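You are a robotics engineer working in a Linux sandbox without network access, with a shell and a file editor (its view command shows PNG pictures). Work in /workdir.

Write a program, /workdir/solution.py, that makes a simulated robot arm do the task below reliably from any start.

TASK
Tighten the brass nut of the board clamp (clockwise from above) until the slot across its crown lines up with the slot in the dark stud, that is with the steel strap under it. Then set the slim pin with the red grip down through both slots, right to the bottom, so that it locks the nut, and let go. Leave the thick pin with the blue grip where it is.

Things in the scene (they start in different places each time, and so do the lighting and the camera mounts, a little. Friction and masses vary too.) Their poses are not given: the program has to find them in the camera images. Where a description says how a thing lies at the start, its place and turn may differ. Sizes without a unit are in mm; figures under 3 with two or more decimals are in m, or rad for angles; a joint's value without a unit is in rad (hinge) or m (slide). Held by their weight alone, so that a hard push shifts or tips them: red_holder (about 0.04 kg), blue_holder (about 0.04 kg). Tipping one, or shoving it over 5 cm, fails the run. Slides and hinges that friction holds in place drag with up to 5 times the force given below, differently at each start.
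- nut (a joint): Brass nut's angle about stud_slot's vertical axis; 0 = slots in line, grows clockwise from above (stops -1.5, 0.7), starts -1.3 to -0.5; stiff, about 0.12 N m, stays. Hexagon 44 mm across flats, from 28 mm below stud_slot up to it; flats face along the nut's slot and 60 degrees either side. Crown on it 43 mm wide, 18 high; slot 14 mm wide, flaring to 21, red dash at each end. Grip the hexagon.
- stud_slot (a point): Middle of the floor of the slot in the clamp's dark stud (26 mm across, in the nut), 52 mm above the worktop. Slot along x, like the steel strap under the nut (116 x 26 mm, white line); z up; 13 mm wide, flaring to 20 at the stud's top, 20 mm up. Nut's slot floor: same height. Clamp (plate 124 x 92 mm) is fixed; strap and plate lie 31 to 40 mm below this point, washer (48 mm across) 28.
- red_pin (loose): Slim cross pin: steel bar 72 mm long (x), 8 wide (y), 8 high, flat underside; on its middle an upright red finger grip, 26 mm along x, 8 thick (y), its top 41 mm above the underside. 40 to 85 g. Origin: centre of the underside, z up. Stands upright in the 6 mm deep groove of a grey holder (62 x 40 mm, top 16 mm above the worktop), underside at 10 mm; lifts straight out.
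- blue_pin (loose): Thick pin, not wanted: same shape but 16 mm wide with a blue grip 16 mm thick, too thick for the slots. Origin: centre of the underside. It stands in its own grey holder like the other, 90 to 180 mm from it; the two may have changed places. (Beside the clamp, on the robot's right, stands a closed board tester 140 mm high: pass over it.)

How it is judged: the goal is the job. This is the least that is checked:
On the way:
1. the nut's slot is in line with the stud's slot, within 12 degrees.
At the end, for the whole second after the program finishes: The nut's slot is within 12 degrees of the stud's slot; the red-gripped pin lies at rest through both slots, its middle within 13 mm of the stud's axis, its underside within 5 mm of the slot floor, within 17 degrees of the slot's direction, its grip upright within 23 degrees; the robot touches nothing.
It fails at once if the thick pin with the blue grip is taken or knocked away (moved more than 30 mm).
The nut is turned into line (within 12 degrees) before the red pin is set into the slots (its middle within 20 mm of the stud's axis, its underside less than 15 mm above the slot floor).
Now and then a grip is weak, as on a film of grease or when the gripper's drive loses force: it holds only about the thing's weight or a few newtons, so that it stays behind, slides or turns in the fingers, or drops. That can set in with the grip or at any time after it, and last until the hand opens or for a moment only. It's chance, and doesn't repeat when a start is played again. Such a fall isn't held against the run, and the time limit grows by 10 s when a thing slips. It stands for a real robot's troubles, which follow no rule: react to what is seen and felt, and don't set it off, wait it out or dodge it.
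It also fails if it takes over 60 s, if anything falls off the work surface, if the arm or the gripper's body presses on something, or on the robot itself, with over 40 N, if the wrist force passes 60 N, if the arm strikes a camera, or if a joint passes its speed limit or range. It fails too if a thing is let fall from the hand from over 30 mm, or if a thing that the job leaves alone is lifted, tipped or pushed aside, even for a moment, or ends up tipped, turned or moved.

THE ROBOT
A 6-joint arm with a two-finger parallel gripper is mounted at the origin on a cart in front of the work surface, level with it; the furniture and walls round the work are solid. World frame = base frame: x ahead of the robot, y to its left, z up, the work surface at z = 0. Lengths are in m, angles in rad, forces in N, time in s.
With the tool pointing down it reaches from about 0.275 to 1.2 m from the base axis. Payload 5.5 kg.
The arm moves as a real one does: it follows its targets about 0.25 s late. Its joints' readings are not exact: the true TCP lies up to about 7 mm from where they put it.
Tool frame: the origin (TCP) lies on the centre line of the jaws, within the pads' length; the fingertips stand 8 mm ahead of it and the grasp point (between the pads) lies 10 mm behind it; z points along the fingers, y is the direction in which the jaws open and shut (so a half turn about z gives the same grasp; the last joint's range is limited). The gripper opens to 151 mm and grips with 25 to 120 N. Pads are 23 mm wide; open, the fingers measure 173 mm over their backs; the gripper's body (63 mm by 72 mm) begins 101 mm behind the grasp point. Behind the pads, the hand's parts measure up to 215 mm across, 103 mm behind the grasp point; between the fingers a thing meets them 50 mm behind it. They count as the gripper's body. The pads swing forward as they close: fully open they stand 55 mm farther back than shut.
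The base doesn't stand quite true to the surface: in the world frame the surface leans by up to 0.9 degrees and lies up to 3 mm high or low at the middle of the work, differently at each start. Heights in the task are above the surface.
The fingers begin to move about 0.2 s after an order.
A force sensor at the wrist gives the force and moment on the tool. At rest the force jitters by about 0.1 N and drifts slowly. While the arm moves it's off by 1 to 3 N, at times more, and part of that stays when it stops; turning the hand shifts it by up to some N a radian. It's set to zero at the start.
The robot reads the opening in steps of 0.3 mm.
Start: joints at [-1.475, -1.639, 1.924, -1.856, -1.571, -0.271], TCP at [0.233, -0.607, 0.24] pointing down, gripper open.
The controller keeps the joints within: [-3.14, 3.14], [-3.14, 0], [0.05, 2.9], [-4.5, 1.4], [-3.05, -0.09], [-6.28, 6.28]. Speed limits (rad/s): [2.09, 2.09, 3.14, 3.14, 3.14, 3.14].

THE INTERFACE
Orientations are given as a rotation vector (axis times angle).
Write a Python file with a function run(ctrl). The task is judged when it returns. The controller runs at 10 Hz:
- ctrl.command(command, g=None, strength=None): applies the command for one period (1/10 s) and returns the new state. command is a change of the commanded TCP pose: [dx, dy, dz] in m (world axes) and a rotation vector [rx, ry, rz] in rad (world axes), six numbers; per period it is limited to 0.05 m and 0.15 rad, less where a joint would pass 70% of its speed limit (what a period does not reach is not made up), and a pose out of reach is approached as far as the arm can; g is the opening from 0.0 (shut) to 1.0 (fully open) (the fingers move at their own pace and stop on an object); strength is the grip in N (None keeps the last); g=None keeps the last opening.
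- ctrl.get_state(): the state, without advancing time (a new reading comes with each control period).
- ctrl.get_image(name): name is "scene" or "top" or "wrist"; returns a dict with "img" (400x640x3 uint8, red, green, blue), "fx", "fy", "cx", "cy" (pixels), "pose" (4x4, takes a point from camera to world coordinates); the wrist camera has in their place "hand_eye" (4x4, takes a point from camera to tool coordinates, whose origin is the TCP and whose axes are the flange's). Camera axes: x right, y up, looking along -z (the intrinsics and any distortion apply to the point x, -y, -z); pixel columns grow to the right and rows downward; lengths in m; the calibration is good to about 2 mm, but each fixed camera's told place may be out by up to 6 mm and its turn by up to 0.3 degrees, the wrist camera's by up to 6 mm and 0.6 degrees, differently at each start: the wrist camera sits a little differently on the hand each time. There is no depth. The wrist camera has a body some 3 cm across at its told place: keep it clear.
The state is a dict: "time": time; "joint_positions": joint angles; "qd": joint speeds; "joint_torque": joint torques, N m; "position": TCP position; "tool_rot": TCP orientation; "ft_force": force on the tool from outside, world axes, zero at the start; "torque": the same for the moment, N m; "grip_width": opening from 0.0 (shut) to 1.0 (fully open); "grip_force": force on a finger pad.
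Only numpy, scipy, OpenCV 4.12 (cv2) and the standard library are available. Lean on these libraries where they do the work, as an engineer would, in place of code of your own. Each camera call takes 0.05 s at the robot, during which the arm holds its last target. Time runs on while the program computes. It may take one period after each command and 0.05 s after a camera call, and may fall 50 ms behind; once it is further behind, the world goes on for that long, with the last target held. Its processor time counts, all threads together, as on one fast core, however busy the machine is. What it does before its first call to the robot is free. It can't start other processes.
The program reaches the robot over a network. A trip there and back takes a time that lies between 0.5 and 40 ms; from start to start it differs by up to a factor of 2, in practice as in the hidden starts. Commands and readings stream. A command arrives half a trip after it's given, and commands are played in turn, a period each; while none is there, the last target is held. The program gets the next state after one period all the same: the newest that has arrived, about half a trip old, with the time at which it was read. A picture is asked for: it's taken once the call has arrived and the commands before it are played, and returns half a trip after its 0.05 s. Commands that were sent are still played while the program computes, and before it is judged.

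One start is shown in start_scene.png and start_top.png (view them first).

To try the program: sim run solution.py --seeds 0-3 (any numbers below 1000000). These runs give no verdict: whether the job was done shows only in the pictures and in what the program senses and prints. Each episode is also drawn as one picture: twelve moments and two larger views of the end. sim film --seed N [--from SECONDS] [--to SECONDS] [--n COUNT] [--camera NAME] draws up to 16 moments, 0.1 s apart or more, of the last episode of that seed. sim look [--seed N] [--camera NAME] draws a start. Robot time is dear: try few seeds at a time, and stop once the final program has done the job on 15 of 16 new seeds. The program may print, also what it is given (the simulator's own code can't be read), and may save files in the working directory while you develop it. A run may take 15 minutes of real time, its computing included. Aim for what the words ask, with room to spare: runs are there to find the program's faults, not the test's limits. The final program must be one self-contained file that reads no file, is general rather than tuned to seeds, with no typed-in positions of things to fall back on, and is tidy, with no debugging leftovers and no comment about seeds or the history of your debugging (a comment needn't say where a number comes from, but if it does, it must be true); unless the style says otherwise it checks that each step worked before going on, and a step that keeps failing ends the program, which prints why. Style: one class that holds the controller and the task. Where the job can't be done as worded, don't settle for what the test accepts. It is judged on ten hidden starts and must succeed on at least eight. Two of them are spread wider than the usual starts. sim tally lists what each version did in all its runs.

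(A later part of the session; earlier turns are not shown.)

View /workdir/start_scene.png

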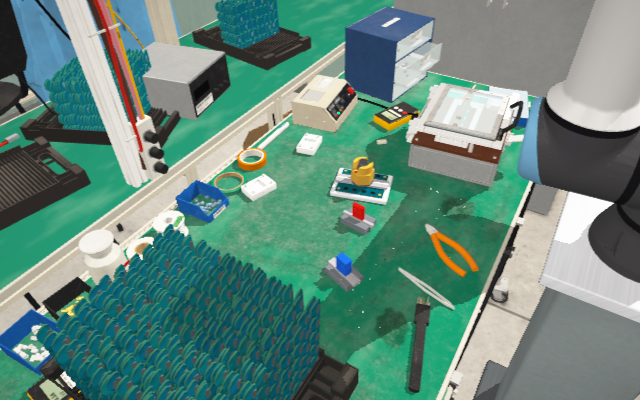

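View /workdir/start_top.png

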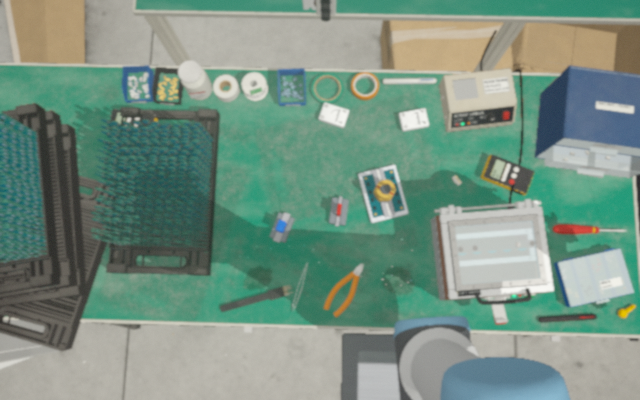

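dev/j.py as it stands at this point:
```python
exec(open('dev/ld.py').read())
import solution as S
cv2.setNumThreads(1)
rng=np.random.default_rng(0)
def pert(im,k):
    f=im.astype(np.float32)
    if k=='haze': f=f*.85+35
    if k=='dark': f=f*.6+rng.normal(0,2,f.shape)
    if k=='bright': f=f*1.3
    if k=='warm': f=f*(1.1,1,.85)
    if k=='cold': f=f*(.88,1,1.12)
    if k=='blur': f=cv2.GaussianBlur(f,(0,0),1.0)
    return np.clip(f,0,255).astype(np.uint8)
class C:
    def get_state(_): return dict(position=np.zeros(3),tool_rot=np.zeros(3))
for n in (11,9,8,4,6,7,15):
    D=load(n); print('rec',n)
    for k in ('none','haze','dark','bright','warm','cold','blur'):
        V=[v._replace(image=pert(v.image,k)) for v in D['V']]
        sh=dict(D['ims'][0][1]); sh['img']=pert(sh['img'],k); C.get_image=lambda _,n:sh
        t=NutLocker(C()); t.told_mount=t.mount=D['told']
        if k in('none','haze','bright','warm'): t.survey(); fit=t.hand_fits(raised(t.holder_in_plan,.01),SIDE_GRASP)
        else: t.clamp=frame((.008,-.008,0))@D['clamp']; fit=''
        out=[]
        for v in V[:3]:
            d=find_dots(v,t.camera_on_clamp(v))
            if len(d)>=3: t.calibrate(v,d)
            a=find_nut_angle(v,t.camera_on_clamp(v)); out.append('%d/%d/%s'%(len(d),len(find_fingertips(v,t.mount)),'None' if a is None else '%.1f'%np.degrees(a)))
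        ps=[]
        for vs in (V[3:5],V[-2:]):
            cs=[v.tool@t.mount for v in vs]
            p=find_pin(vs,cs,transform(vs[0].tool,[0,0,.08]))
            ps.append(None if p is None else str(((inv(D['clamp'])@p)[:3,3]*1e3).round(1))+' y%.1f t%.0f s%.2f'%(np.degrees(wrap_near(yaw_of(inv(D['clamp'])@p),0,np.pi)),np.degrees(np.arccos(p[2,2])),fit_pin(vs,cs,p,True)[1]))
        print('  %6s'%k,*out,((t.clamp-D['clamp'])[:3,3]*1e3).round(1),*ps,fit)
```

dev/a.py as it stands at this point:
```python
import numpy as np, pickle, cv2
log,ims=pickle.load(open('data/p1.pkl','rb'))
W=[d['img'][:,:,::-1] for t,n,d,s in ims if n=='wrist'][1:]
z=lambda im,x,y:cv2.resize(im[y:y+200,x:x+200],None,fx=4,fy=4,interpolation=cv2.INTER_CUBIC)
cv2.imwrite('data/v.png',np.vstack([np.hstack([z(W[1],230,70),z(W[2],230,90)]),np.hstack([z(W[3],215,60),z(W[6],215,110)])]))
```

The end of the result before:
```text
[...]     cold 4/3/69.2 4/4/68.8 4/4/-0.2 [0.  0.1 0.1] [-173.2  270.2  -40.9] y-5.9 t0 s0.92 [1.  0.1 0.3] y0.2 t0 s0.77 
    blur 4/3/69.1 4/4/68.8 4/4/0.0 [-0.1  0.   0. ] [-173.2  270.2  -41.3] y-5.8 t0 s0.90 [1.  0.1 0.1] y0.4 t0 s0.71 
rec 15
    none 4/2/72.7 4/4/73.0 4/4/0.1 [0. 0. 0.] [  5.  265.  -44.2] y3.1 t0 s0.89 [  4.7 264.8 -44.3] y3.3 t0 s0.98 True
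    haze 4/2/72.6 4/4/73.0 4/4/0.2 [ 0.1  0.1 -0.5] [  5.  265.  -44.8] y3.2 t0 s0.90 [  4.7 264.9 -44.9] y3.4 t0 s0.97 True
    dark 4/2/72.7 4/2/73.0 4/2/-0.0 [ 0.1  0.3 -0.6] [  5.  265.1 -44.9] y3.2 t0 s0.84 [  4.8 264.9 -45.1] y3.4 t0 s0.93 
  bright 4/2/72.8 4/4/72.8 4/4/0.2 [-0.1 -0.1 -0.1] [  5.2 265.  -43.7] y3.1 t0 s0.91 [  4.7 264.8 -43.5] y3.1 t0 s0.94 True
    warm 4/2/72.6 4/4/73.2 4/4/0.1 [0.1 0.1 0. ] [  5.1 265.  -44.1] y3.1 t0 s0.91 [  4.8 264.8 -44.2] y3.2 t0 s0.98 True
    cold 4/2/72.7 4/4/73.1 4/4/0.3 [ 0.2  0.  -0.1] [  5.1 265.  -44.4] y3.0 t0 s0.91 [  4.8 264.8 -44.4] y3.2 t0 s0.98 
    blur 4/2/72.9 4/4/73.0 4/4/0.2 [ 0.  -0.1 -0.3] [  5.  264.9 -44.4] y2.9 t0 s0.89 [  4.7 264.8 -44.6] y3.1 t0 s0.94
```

```bash
cd /workdir; cat > dev/k.py <<'E'
exec(open('dev/j.py').read().split('for n in (11')[0])
for n in (8,9,10,11,12,13,14):
    D=load(n)
    for k in ('none','haze','bright','warm'):
        V=[v._replace(image=pert(v.image,k)) for v in D['V']]; m=D['mount']; vs=V[7:9]
        look=[(q[0]*1e3).round().astype(int)[:2].tolist() for q in red_patches(V[6],V[6].tool@m,D['clamp'][2,3]-.03)]
        cs=[v.tool@m for v in vs]; p=find_pin(vs,cs,transform(vs[0].tool,[0,0,.09])); q=inv(D['clamp'])@p
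        print(n,k,look,(q[:3,3]*1e3).round(1),eul(q).round(),round(fit_pin(vs,cs,p,True)[1],2))
E
python3 dev/k.py; sim run solution.py --seeds 104-107
```

```text
8 none [[576, 234], [384, -63], [291, -72]] [ 42.8 163.4 -50.1] [17.  1. 90.] 0.94
8 haze [[576, 234]] [ 42.8 163.4 -50.1] [17.  1. 90.] 0.94
8 bright [[576, 234], [443, -67], [383, -63], [291, -72]] [ 42.8 163.4 -50.1] [17.  1. 90.] 0.94
8 warm [[576, 234], [295, -78]] [ 42.8 163.4 -50.1] [17.  1. 90.] 0.93
9 none [[567, 339]] [-32.4 104.2 -48.9] [166.  -0.  91.] 0.95
9 haze [[567, 339]] [-32.4 104.2 -48.9] [166.  -0.  91.] 0.95
9 bright [[567, 339]] [-32.2 104.3 -47.6] [166.  -0.  91.] 0.92
9 warm [[566, 339]] [-32.4 104.2 -48.6] [166.  -0.  91.] 0.98
10 none [[508, 260], [474, -132]] [-79.8  69.1 -49.2] [-166.   -1.   90.] 0.95
10 haze [[508, 260]] [-79.8  69.1 -49.2] [-166.   -1.   90.] 0.95
10 bright [[508, 260], [474, -132]] [-79.6  69.3 -48.6] [-166.   -1.   90.] 0.79
10 warm [[508, 260], [474, -132]] [-79.8  69.1 -49. ] [-166.   -1.   90.] 0.93
11 none [[584, -198], [558, 156]] [-65.2  91.3 -50.2] [137.   0.  90.] 1.0
11 haze [[584, -198], [558, 156]] [-65.2  91.3 -50.1] [137.   0.  90.] 0.99
11 bright [[584, -198], [558, 156]] [-64.9  91.3 -49.6] [137.   0.  90.] 0.92
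11 warm [[584, -198], [558, 156]] [-65.1  91.3 -50. ] [137.   0.  90.] 1.0
12 none [[349, 440]] [-185.6  255.1  -32.6] [-128.    1.   85.] 0.99
12 haze [[349, 440]] [-185.6  255.1  -32.6] [-128.    0.   85.] 0.98
12 bright [[349, 441]] [-185.8  254.9  -33.6] [-128.   -5.   85.] 0.8
12 warm [[349, 440]] [-185.5  255.2  -32.3] [-128.    0.   84.] 0.97
13 none [[552, 267]] [-13.6  55.5 -53.4] [180.  -0.   0.] 0.99
13 haze [[552, 267], [283, -74]] [-13.6  55.5 -53.4] [180.  -0.   0.] 0.99
13 bright [[552, 267]] [-13.5  55.5 -52.4] [180.  -0.   0.] 0.94
13 warm [[552, 267], [425, -62], [357, -66], [293, -74]] [-13.6  55.5 -53.2] [-0.  0. -0.] 0.97
14 none [[525, 172], [476, -155], [388, -44], [361, -46], [288, -53]] [ -6.4  60.8 -50.4] [-178.   -1.   90.] 0.98
14 haze [[525, 172]] [ -6.4  60.8 -50.4] [-178.   -1.   90.] 0.97
14 bright [[525, 172], [480, -193], [474, -140], [416, -41], [389, -43], [357, -46], [288, -52]] [ -6.4  60.8 -50.4] [-178.   -1.   90.] 0.99
14 warm [[525, 172], [480, -194]] [ -6.4  60.8 -50.3] [-178.   -1.   90.] 0.98
seed 104: ran (34.58 s, 1.49 s of it while the program computed)
  peaks (forces smoothed over 0.04 s; joint_speed as a share of its limit): {'wrist_N': 21.34, 'joint_speed': 0.54}
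  printed:
      6.3 s  the nut is 62.1 degrees out of line
     14.0 s  the nut is 0.1 degrees out of line
     17.4 s  the pin is at (-140.4, 164.1, -41.6) mm from the slot, tilted 0 degrees
     21.4 s  the grip feels weak
     33.1 s  the pin is at (0.7, 0.1, -0.7) mm from the slot, tilted 0 degrees
     33.1 s  done: the pin lies at the bottom of both slots
seed 105: ran (32.3 s, 1.5 s of it while the program computed)
  peaks (forces smoothed over 0.04 s; joint_speed as a share of its limit): {'wrist_N': 22.54, 'joint_speed': 0.52}
  printed:
      5.9 s  the nut is 46.5 degrees out of line
     13.3 s  the nut is 0.6 degrees out of line
     16.7 s  the pin is at (52.9, 192.0, -43.9) mm from the slot, tilted 0 degrees
     30.9 s  the pin is at (0.7, -0.1, -0.7) mm from the slot, tilted 0 degrees
     30.9 s  done: the pin lies at the bottom of both slots
seed 106: ran (32.57 s, 1.37 s of it while the program computed)
  peaks (forces smoothed over 0.04 s; joint_speed as a share of its limit): {'wrist_N': 24.53, 'joint_speed': 0.52}
  printed:
      5.8 s  the nut is 63.0 degrees out of line
     13.4 s  the nut is -0.2 degrees out of line
     16.8 s  the pin is at (6.6, 224.8, -43.5) mm from the slot, tilted 1 degrees
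     31.1 s  the pin is at (0.6, -0.1, -1.9) mm from the slot, tilted 1 degrees
     31.1 s  done: the pin lies at the bottom of both slots
seed 107: ran (31.82 s, 1.42 s of it while the program computed)
  peaks (forces smoothed over 0.04 s; joint_speed as a share of its limit): {'wrist_N': 23.97, 'joint_speed': 0.54}
  printed:
      5.5 s  the nut is 32.0 degrees out of line
     12.4 s  the nut is -0.2 degrees out of line
     15.9 s  the pin is at (216.6, 136.6, -45.7) mm from the slot, tilted 0 degrees
     30.4 s  the pin is at (0.9, 0.0, -0.1) mm from the slot, tilted 0 degrees
     30.4 s  done: the pin lies at the bottom of both slots
seed 104 drawn, picture: /workdir/pics/film_26_104.png
seed 105 drawn, picture: /workdir/pics/film_26_105.png
seed 106 drawn, picture: /workdir/pics/film_26_106.png
seed 107 drawn, picture: /workdir/pics/film_26_107.png
4 run
```

```bash
cd /workdir; sim run solution.py --seeds 108-113
```

```text
seed 108: ran (32.82 s, 1.41 s of it while the program computed)
  peaks (forces smoothed over 0.04 s; joint_speed as a share of its limit): {'wrist_N': 22.53, 'joint_speed': 0.49}
  printed:
      5.7 s  the nut is 47.1 degrees out of line
     13.0 s  the nut is -0.1 degrees out of line
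     16.7 s  the pin is at (-54.7, 349.2, -42.1) mm from the slot, tilted 1 degrees
     31.4 s  the pin is at (0.1, -0.2, -1.3) mm from the slot, tilted 1 degrees
     31.4 s  done: the pin lies at the bottom of both slots
seed 109: ran (33.92 s, 1.42 s of it while the program computed)
  peaks (forces smoothed over 0.04 s; joint_speed as a share of its limit): {'wrist_N': 23.67, 'joint_speed': 0.46}
  printed:
      6.2 s  the nut is 69.6 degrees out of line
     14.1 s  the nut is 0.3 degrees out of line
     17.8 s  the pin is at (-244.4, 254.4, -42.7) mm from the slot, tilted 1 degrees
     32.5 s  the pin is at (0.5, 0.2, -0.8) mm from the slot, tilted 1 degrees
     32.5 s  done: the pin lies at the bottom of both slots
seed 110: ran (31.83 s, 1.44 s of it while the program computed)
  peaks (forces smoothed over 0.04 s; joint_speed as a share of its limit): {'wrist_N': 20.47, 'joint_speed': 0.48}
  printed:
      5.5 s  the nut is 35.6 degrees out of line
     12.6 s  the nut is 0.8 degrees out of line
     16.1 s  the pin is at (-44.4, 261.8, -41.8) mm from the slot, tilted 1 degrees
     30.4 s  the pin is at (0.3, -0.1, 0.3) mm from the slot, tilted 1 degrees
     30.4 s  done: the pin lies at the bottom of both slots
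seed 111: ran (33.69 s, 1.39 s of it while the program computed)
  peaks (forces smoothed over 0.04 s; joint_speed as a share of its limit): {'wrist_N': 23.83, 'joint_speed': 0.46}
  printed:
      5.8 s  the nut is 50.8 degrees out of line
     13.2 s  the nut is 0.5 degrees out of line
     16.6 s  the pin is at (-138.4, 159.2, -43.2) mm from the slot, tilted 0 degrees
     20.5 s  the grip feels weak
     32.3 s  the pin is at (0.9, -0.1, -0.4) mm from the slot, tilted 0 degrees
     32.3 s  done: the pin lies at the bottom of both slots
seed 112: ran (32.67 s, 1.35 s of it while the program computed)
  peaks (forces smoothed over 0.04 s; joint_speed as a share of its limit): {'wrist_N': 18.4, 'joint_speed': 0.49}
  printed:
      6.4 s  the nut is 59.7 degrees out of line
     14.0 s  the nut is -0.0 degrees out of line
     17.3 s  the pin is at (-165.8, -18.1, -43.2) mm from the slot, tilted 1 degrees
     31.2 s  the pin is at (0.5, 0.5, -0.2) mm from the slot, tilted 1 degrees
     31.2 s  done: the pin lies at the bottom of both slots
seed 113: ran (33.35 s, 1.46 s of it while the program computed)
  peaks (forces smoothed over 0.04 s; joint_speed as a share of its limit): {'wrist_N': 22.22, 'joint_speed': 0.49}
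  printed:
      6.1 s  the nut is 66.2 degrees out of line
     13.8 s  the nut is -0.5 degrees out of line
     17.5 s  the pin is at (110.6, 263.4, -42.3) mm from the slot, tilted 0 degrees
     31.9 s  the pin is at (0.5, -0.4, -0.3) mm from the slot, tilted 0 degrees
     31.9 s  done: the pin lies at the bottom of both slots
seed 108 drawn, picture: /workdir/pics/film_32_108.png
seed 109 drawn, picture: /workdir/pics/film_32_109.png
seed 110 drawn, picture: /workdir/pics/film_32_110.png
seed 111 drawn, picture: /workdir/pics/film_32_111.png
seed 112 drawn, picture: /workdir/pics/film_32_112.png
seed 113 drawn, picture: /workdir/pics/film_32_113.png
6 run
```

```bash
cd /workdir; sim run solution.py --seeds 114-119; python3 - <<'E'
import pickle
for n in range(16):
    L=pickle.load(open('data/r%03d.pkl'%n,'rb'))['log']
    print(n,[round(s['grip_force']) for (p,g,s,nm),(p2,g2,s2,nm2) in zip(L,L[1:]) if 'grip' in nm and 'grip' not in nm2])
E
```

```text
seed 114: ran (31.56 s, 1.26 s of it while the program computed)
  peaks (forces smoothed over 0.04 s; joint_speed as a share of its limit): {'wrist_N': 23.05, 'joint_speed': 0.44}
  printed:
      5.5 s  the nut is 35.8 degrees out of line
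     12.5 s  the nut is 0.4 degrees out of line
     15.9 s  the pin is at (-126.7, 178.5, -44.2) mm from the slot, tilted 1 degrees
     30.1 s  the pin is at (1.7, -0.3, -0.1) mm from the slot, tilted 1 degrees
     30.1 s  done: the pin lies at the bottom of both slots
seed 115: ran (32.2 s, 1.31 s of it while the program computed)
  peaks (forces smoothed over 0.04 s; joint_speed as a share of its limit): {'wrist_N': 24.93, 'joint_speed': 0.51}
  printed:
      5.8 s  the nut is 55.7 degrees out of line
     13.3 s  the nut is 0.3 degrees out of line
     16.6 s  the pin is at (77.5, 131.4, -44.5) mm from the slot, tilted 0 degrees
     30.8 s  the pin is at (0.5, -0.1, -0.1) mm from the slot, tilted 0 degrees
     30.8 s  done: the pin lies at the bottom of both slots
seed 116: ran (31.69 s, 1.4 s of it while the program computed)
  peaks (forces smoothed over 0.04 s; joint_speed as a share of its limit): {'wrist_N': 25.32, 'joint_speed': 0.52}
  printed:
      5.7 s  the nut is 44.3 degrees out of line
     12.9 s  the nut is 0.1 degrees out of line
     16.3 s  the pin is at (82.5, 156.2, -43.8) mm from the slot, tilted 1 degrees
     30.2 s  the pin is at (0.3, -0.2, -0.1) mm from the slot, tilted 1 degrees
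     30.2 s  done: the pin lies at the bottom of both slots
seed 117: ran (33.78 s, 1.38 s of it while the program computed)
  peaks (forces smoothed over 0.04 s; joint_speed as a share of its limit): {'wrist_N': 17.93, 'joint_speed': 0.43}
  printed:
      6.2 s  the nut is 68.2 degrees out of line
     13.9 s  the nut is 0.1 degrees out of line
     17.6 s  the pin is at (-217.6, 283.7, -40.9) mm from the slot, tilted 1 degrees
     32.4 s  the pin is at (1.0, 0.1, -1.0) mm from the slot, tilted 1 degrees
     32.4 s  done: the pin lies at the bottom of both slots
seed 118: ran (31.97 s, 1.27 s of it while the program computed)
  peaks (forces smoothed over 0.04 s; joint_speed as a share of its limit): {'wrist_N': 21.51, 'joint_speed': 0.45}
  printed:
      5.7 s  the nut is 34.5 degrees out of line
     12.7 s  the nut is 1.0 degrees out of line
     16.2 s  the pin is at (-88.4, 252.5, -41.4) mm from the slot, tilted 0 degrees
     30.5 s  the pin is at (1.2, 0.1, -0.4) mm from the slot, tilted 0 degrees
     30.5 s  done: the pin lies at the bottom of both slots
seed 119: ran (33.27 s, 1.38 s of it while the program computed)
  peaks (forces smoothed over 0.04 s; joint_speed as a share of its limit): {'wrist_N': 23.23, 'joint_speed': 0.52}
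  printed:
      6.0 s  the nut is 70.6 degrees out of line
     14.0 s  the nut is 0.4 degrees out of line
     17.7 s  the pin is at (-142.1, 298.0, -41.5) mm from the slot, tilted 1 degrees
     31.8 s  the pin is at (0.7, 0.0, 0.1) mm from the slot, tilted 1 degrees
     31.8 s  done: the pin lies at the bottom of both slots
seed 114 drawn, picture: /workdir/pics/film_38_114.png
seed 115 drawn, picture: /workdir/pics/film_38_115.png
seed 116 drawn, picture: /workdir/pics/film_38_116.png
seed 117 drawn, picture: /workdir/pics/film_38_117.png
seed 118 drawn, picture: /workdir/pics/film_38_118.png
seed 119 drawn, picture: /workdir/pics/film_38_119.png
6 run
0 [24, 36]
1 [25, 30]
2 [25, 31]
3 [25, 31]
4 [25, 31]
5 [60, 30, 30]
6 [60, 30, 30]
7 [60, 30, 30]
8 [60, 30, 52]
9 [60, 30, 55]
10 [60, 30, 51]
11 [60, 30, 51]
12 [60, 30, 50, 1]
13 [60, 30, 30]
14 [60, 30, 51]
15 [60]
```

```bash
cd /workdir; python3 - <<'E'
import cv2,glob,numpy as np
T=[];U=[]
for s in range(104,120):
    im=cv2.imread(glob.glob('pics/film_*_%d.png'%s)[0])
    a=cv2.resize(im[700:950,180:430],(360,360),interpolation=cv2.INTER_CUBIC); cv2.putText(a,str(s),(5,25),0,.8,(255,255,255),2); T.append(a)
    U.append(cv2.resize(np.hstack([im[50:200,90:260],im[500:650,990:1160]]),None,fx=1.15,fy=1.15))
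g=lambda T:np.vstack([np.hstack(T[i:i+4]) for i in range(0,16,4)])
cv2.imwrite('data/v.png',g(T)); cv2.imwrite('data/w.png',g(U))
E
sim tally; sed -n 1,135p solution.py
```

View /workdir/data/v.png

View /workdir/data/w.png

```text
version 1, dev/probe0.py: 1 runs, on seeds 1; peak wrist force 0 N, highest fall 0 mm, largest shift of a thing to be left alone 0 mm
version 2, dev/probe1.py: 1 runs, on seeds 1; peak wrist force 1 N, highest fall 0 mm, largest shift of a thing to be left alone 0 mm
version 3, dev/rec.py: 5 runs, on seeds 1-5; peak wrist force 24 N, highest fall 0 mm, largest shift of a thing to be left alone 0 mm
version 4, dev/drop.py: 3 runs, on seeds 3,5-6; peak wrist force 22 N, highest fall 74 mm, largest shift of a thing to be left alone 0 mm
version 5, dev/tip.py: 7 runs, on seeds 1-3,5-6; peak wrist force 26 N, highest fall 69 mm, largest shift of a thing to be left alone 3 mm
version 6, solution.py: 4 runs, on seeds 100-103; peak wrist force 25 N, highest fall 0 mm, largest shift of a thing to be left alone 0 mm
version 7, dev/rec.py: 1 runs, on seeds 103; peak wrist force 26 N, highest fall 0 mm, largest shift of a thing to be left alone 0 mm
version 8, solution.py as it stands: 16 runs, on seeds 104-119; peak wrist force 25 N, highest fall 0 mm, largest shift of a thing to be left alone 0 mm
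"""Turn the clamp's brass nut into line with its stud, then lock it with the red pin.

The top camera gives rough places and a map of the clutter. The wrist camera gives exact places:
its mount and the clamp's pose are solved together from the gold dots on the clamped board and
from the hand's own fingertips. A pin that slips from the hand is looked for and taken again; if
it lies on its side, it is taken by the ends of its grip and stood up by tilting the hand.

Poses are 4x4 matrices, lengths are in metres, angles in radians and forces in newtons.
"""
from collections import namedtuple
from itertools import product

import cv2
import numpy as np
from scipy import ndimage
from scipy.optimize import least_squares
from scipy.spatial.transform import Rotation

# The hand, in the tool frame.
FULL_OPENING = 0.151
FINGER_LINK = 0.080          # radius of the arc on which the pads swing
TIP_AHEAD = 0.008
PAD_HALF_WIDTH = 0.0115

# The clamp, in the frame of the stud's slot.
SLOT_HEIGHT = 0.052          # above the worktop
PLATE_SIZE = (0.124, 0.092)
STRAP_SIZE = (0.116, 0.026)
STRAP_TOP = -0.031
BOARD_TOP = -0.038
STUD_TOP = 0.020
NUT_FLATS = 0.044
DOT_RADIUS = 0.003
DOTS = np.array([(x, y, BOARD_TOP) for x, y in product((0.045, -0.045), (0.032, -0.032))])

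# The pin, in its own frame, and its holder.
PIN_LENGTH = 0.072
PIN_THICKNESS = 0.008
PIN_TOP = 0.041
GRIP_LENGTH = 0.026
GRIP_CORNERS = np.array([    # as it shows in the pictures, with its upright edges rounded off
    (sx * x, sy * y, z) for sx, sy, (x, y), z in product(
        (-1, 1), (-1, 1), ((0.0127, 0.0023), (0.0112, 0.0038)), (PIN_THICKNESS, PIN_TOP))])
GRIP_CENTRE = GRIP_CORNERS.mean(axis=0)
HOLDER_SIZE = (0.062, 0.040)
HOLDER_HEIGHT = 0.016

# Top views, as (size, colour) of centred rectangles from the lowest to the highest.
WORKTOP_COLOUR = (70, 160, 115)
CLAMP_LOOK = ((PLATE_SIZE, (230, 230, 225)), ((0.104, 0.076), (35, 115, 120)),
              (STRAP_SIZE, (200, 200, 200)), ((0.042, 0.042), (190, 140, 50)))
PIN_LOOK = ((HOLDER_SIZE, (150, 150, 150)), ((PIN_LENGTH, PIN_THICKNESS), (200, 200, 200)),
            ((0.028, 0.010), (220, 40, 40)))
PLAN_CELL = 0.003
PLAN_HEIGHT = 0.020

# Moving and gripping.
PERIOD = 0.1
TOP_SPEED = 0.45
TOP_TURN_RATE = 1.35
BUMP_FORCE = 15.0            # stops a move through free space
TOUCH_FORCE = 7.0            # stops a move close to things
FEEL_FORCE = 3.0             # stops a slow move that expects to touch
COMPLIANCE = 1e-5            # distance yielded per newton and period
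NUT_OPENING = 0.066
NUT_TOLERANCE = np.radians(4)
PIN_OPENING = 0.040
CARRY_HEIGHT = 0.076         # TCP above the slot floor
ATTEMPTS = 5

OPENCV_AXES = np.diag([1.0, -1.0, -1.0, 1.0])
View = namedtuple("View", "image matrix tool opening")
Grasp = namedtuple("Grasp", "pose width strength lying")     # pose: the tool in the pin's frame


# ---- Geometry ----

def frame(position=(0, 0, 0), rotvec=(0, 0, 0)):
    pose = np.eye(4)
    pose[:3, :3] = Rotation.from_rotvec(rotvec).as_matrix()
    pose[:3, 3] = position
    return pose


def from_angles(position, angles):
    return frame(position, Rotation.from_euler("ZYX", angles).as_rotvec())


def angles_of(pose):
    """Yaw, pitch and roll."""
    return Rotation.from_matrix(pose[:3, :3]).as_euler("ZYX")


def yaw_of(pose):
    return np.arctan2(pose[1, 0], pose[0, 0])


def turned(yaw):
    return frame(rotvec=(0, 0, yaw))


def raised(pose, height):
    return frame((0, 0, height)) @ pose


def pointing_down(height, yaw=0.0, back=0.0):
    """Tool pose over a frame's origin, turned by yaw and drawn back along its own x axis."""
    return frame((0, 0, height), (0, 0, yaw)) @ frame((-back, 0, 0), (np.pi, 0, 0))


def transform(pose, points):
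    return np.asarray(points) @ pose[:3, :3].T + pose[:3, 3]


def turn_between(start, end):
    return Rotation.from_matrix(end[:3, :3] @ start[:3, :3].T).as_rotvec()


def wrap_near(angle, reference, period=2 * np.pi):
    return reference + (angle - reference + period / 2) % period - period / 2


def within(pose, size, points, margin=0.0):
    """Which points lie over a rectangle centred on the pose."""
    local = transform(np.linalg.inv(pose), points)[..., :2]
    return np.all(abs(local) < np.array(size) / 2 + margin, axis=-1)


def tip_reach(opening):
    """How far the fingertips stand ahead of the TCP at this opening."""
    return TIP_AHEAD - FINGER_LINK + np.sqrt(FINGER_LINK ** 2 - (opening / 2) ** 2)


def hand_points(width, opening):
    """Points that fill the room the hand takes, in the tool frame, as it closes to this width."""
```

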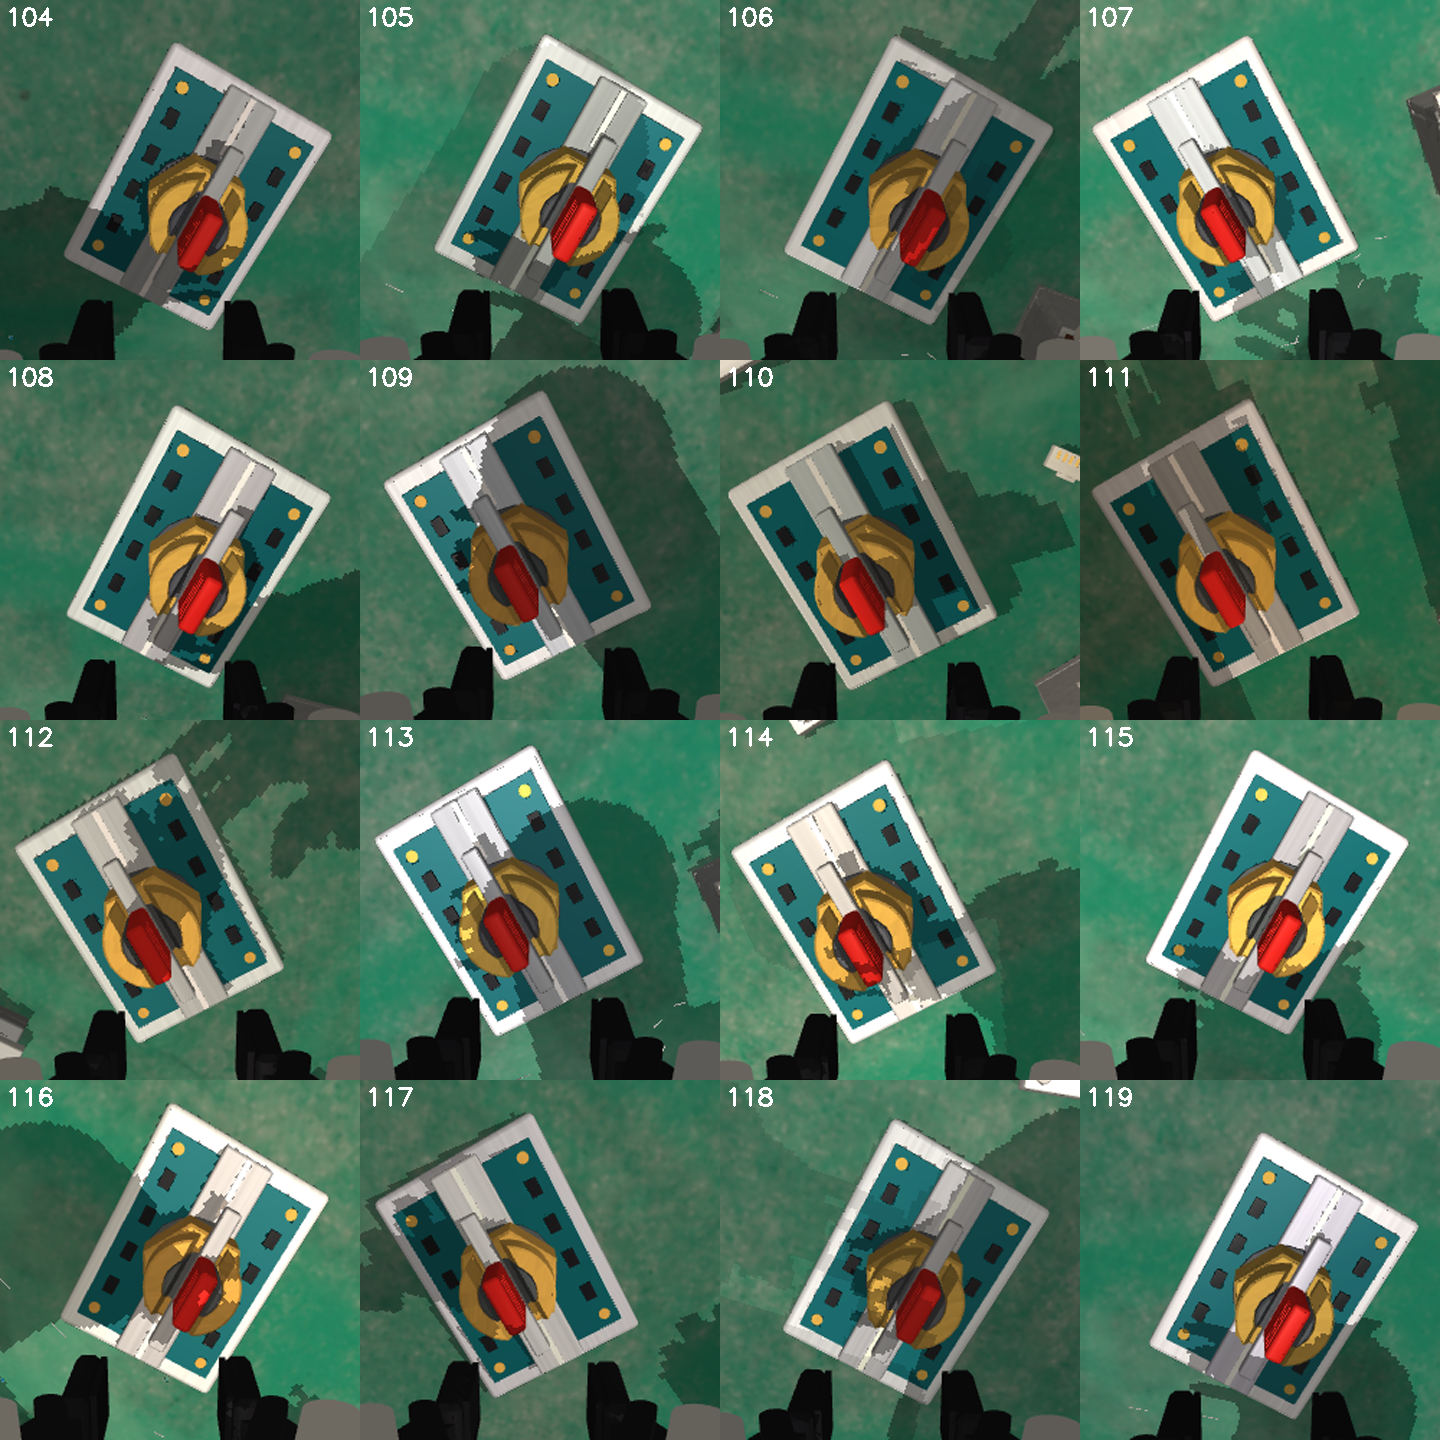

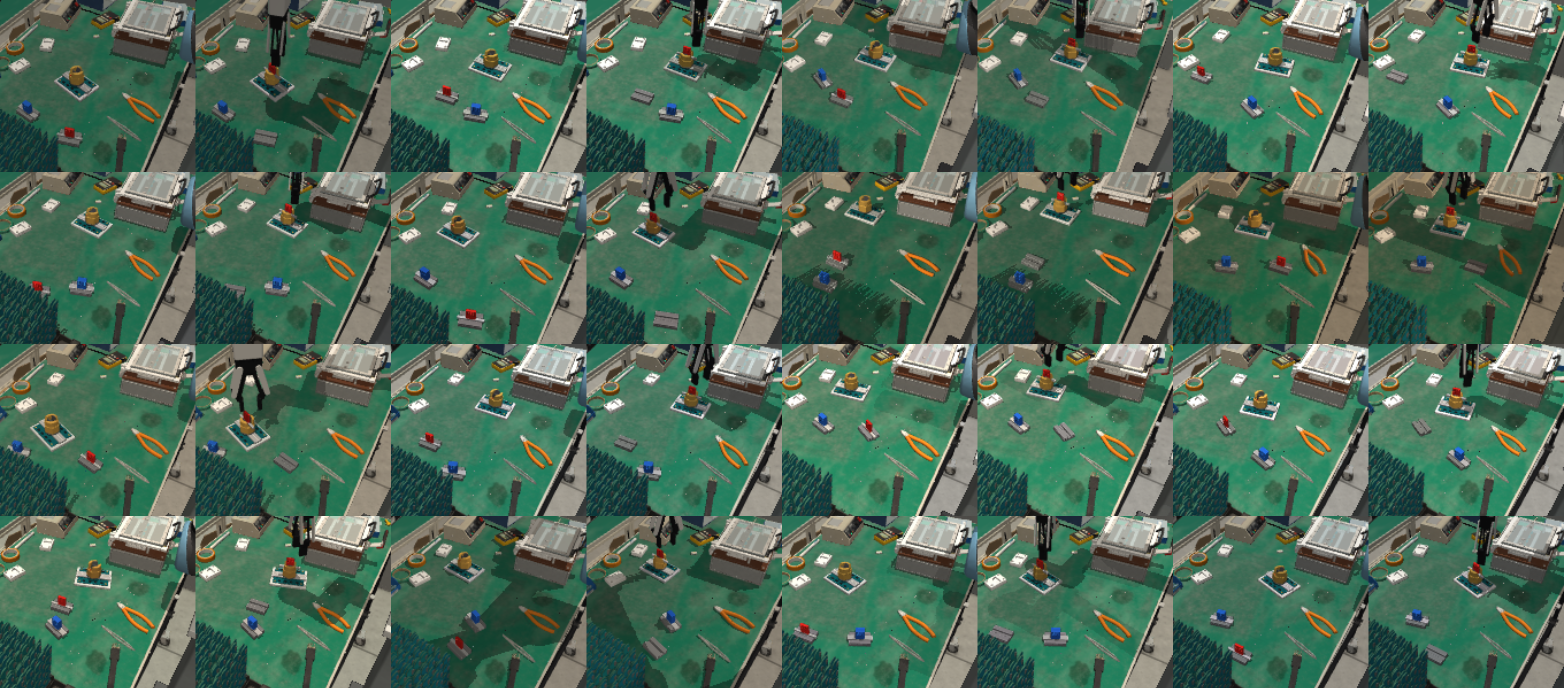

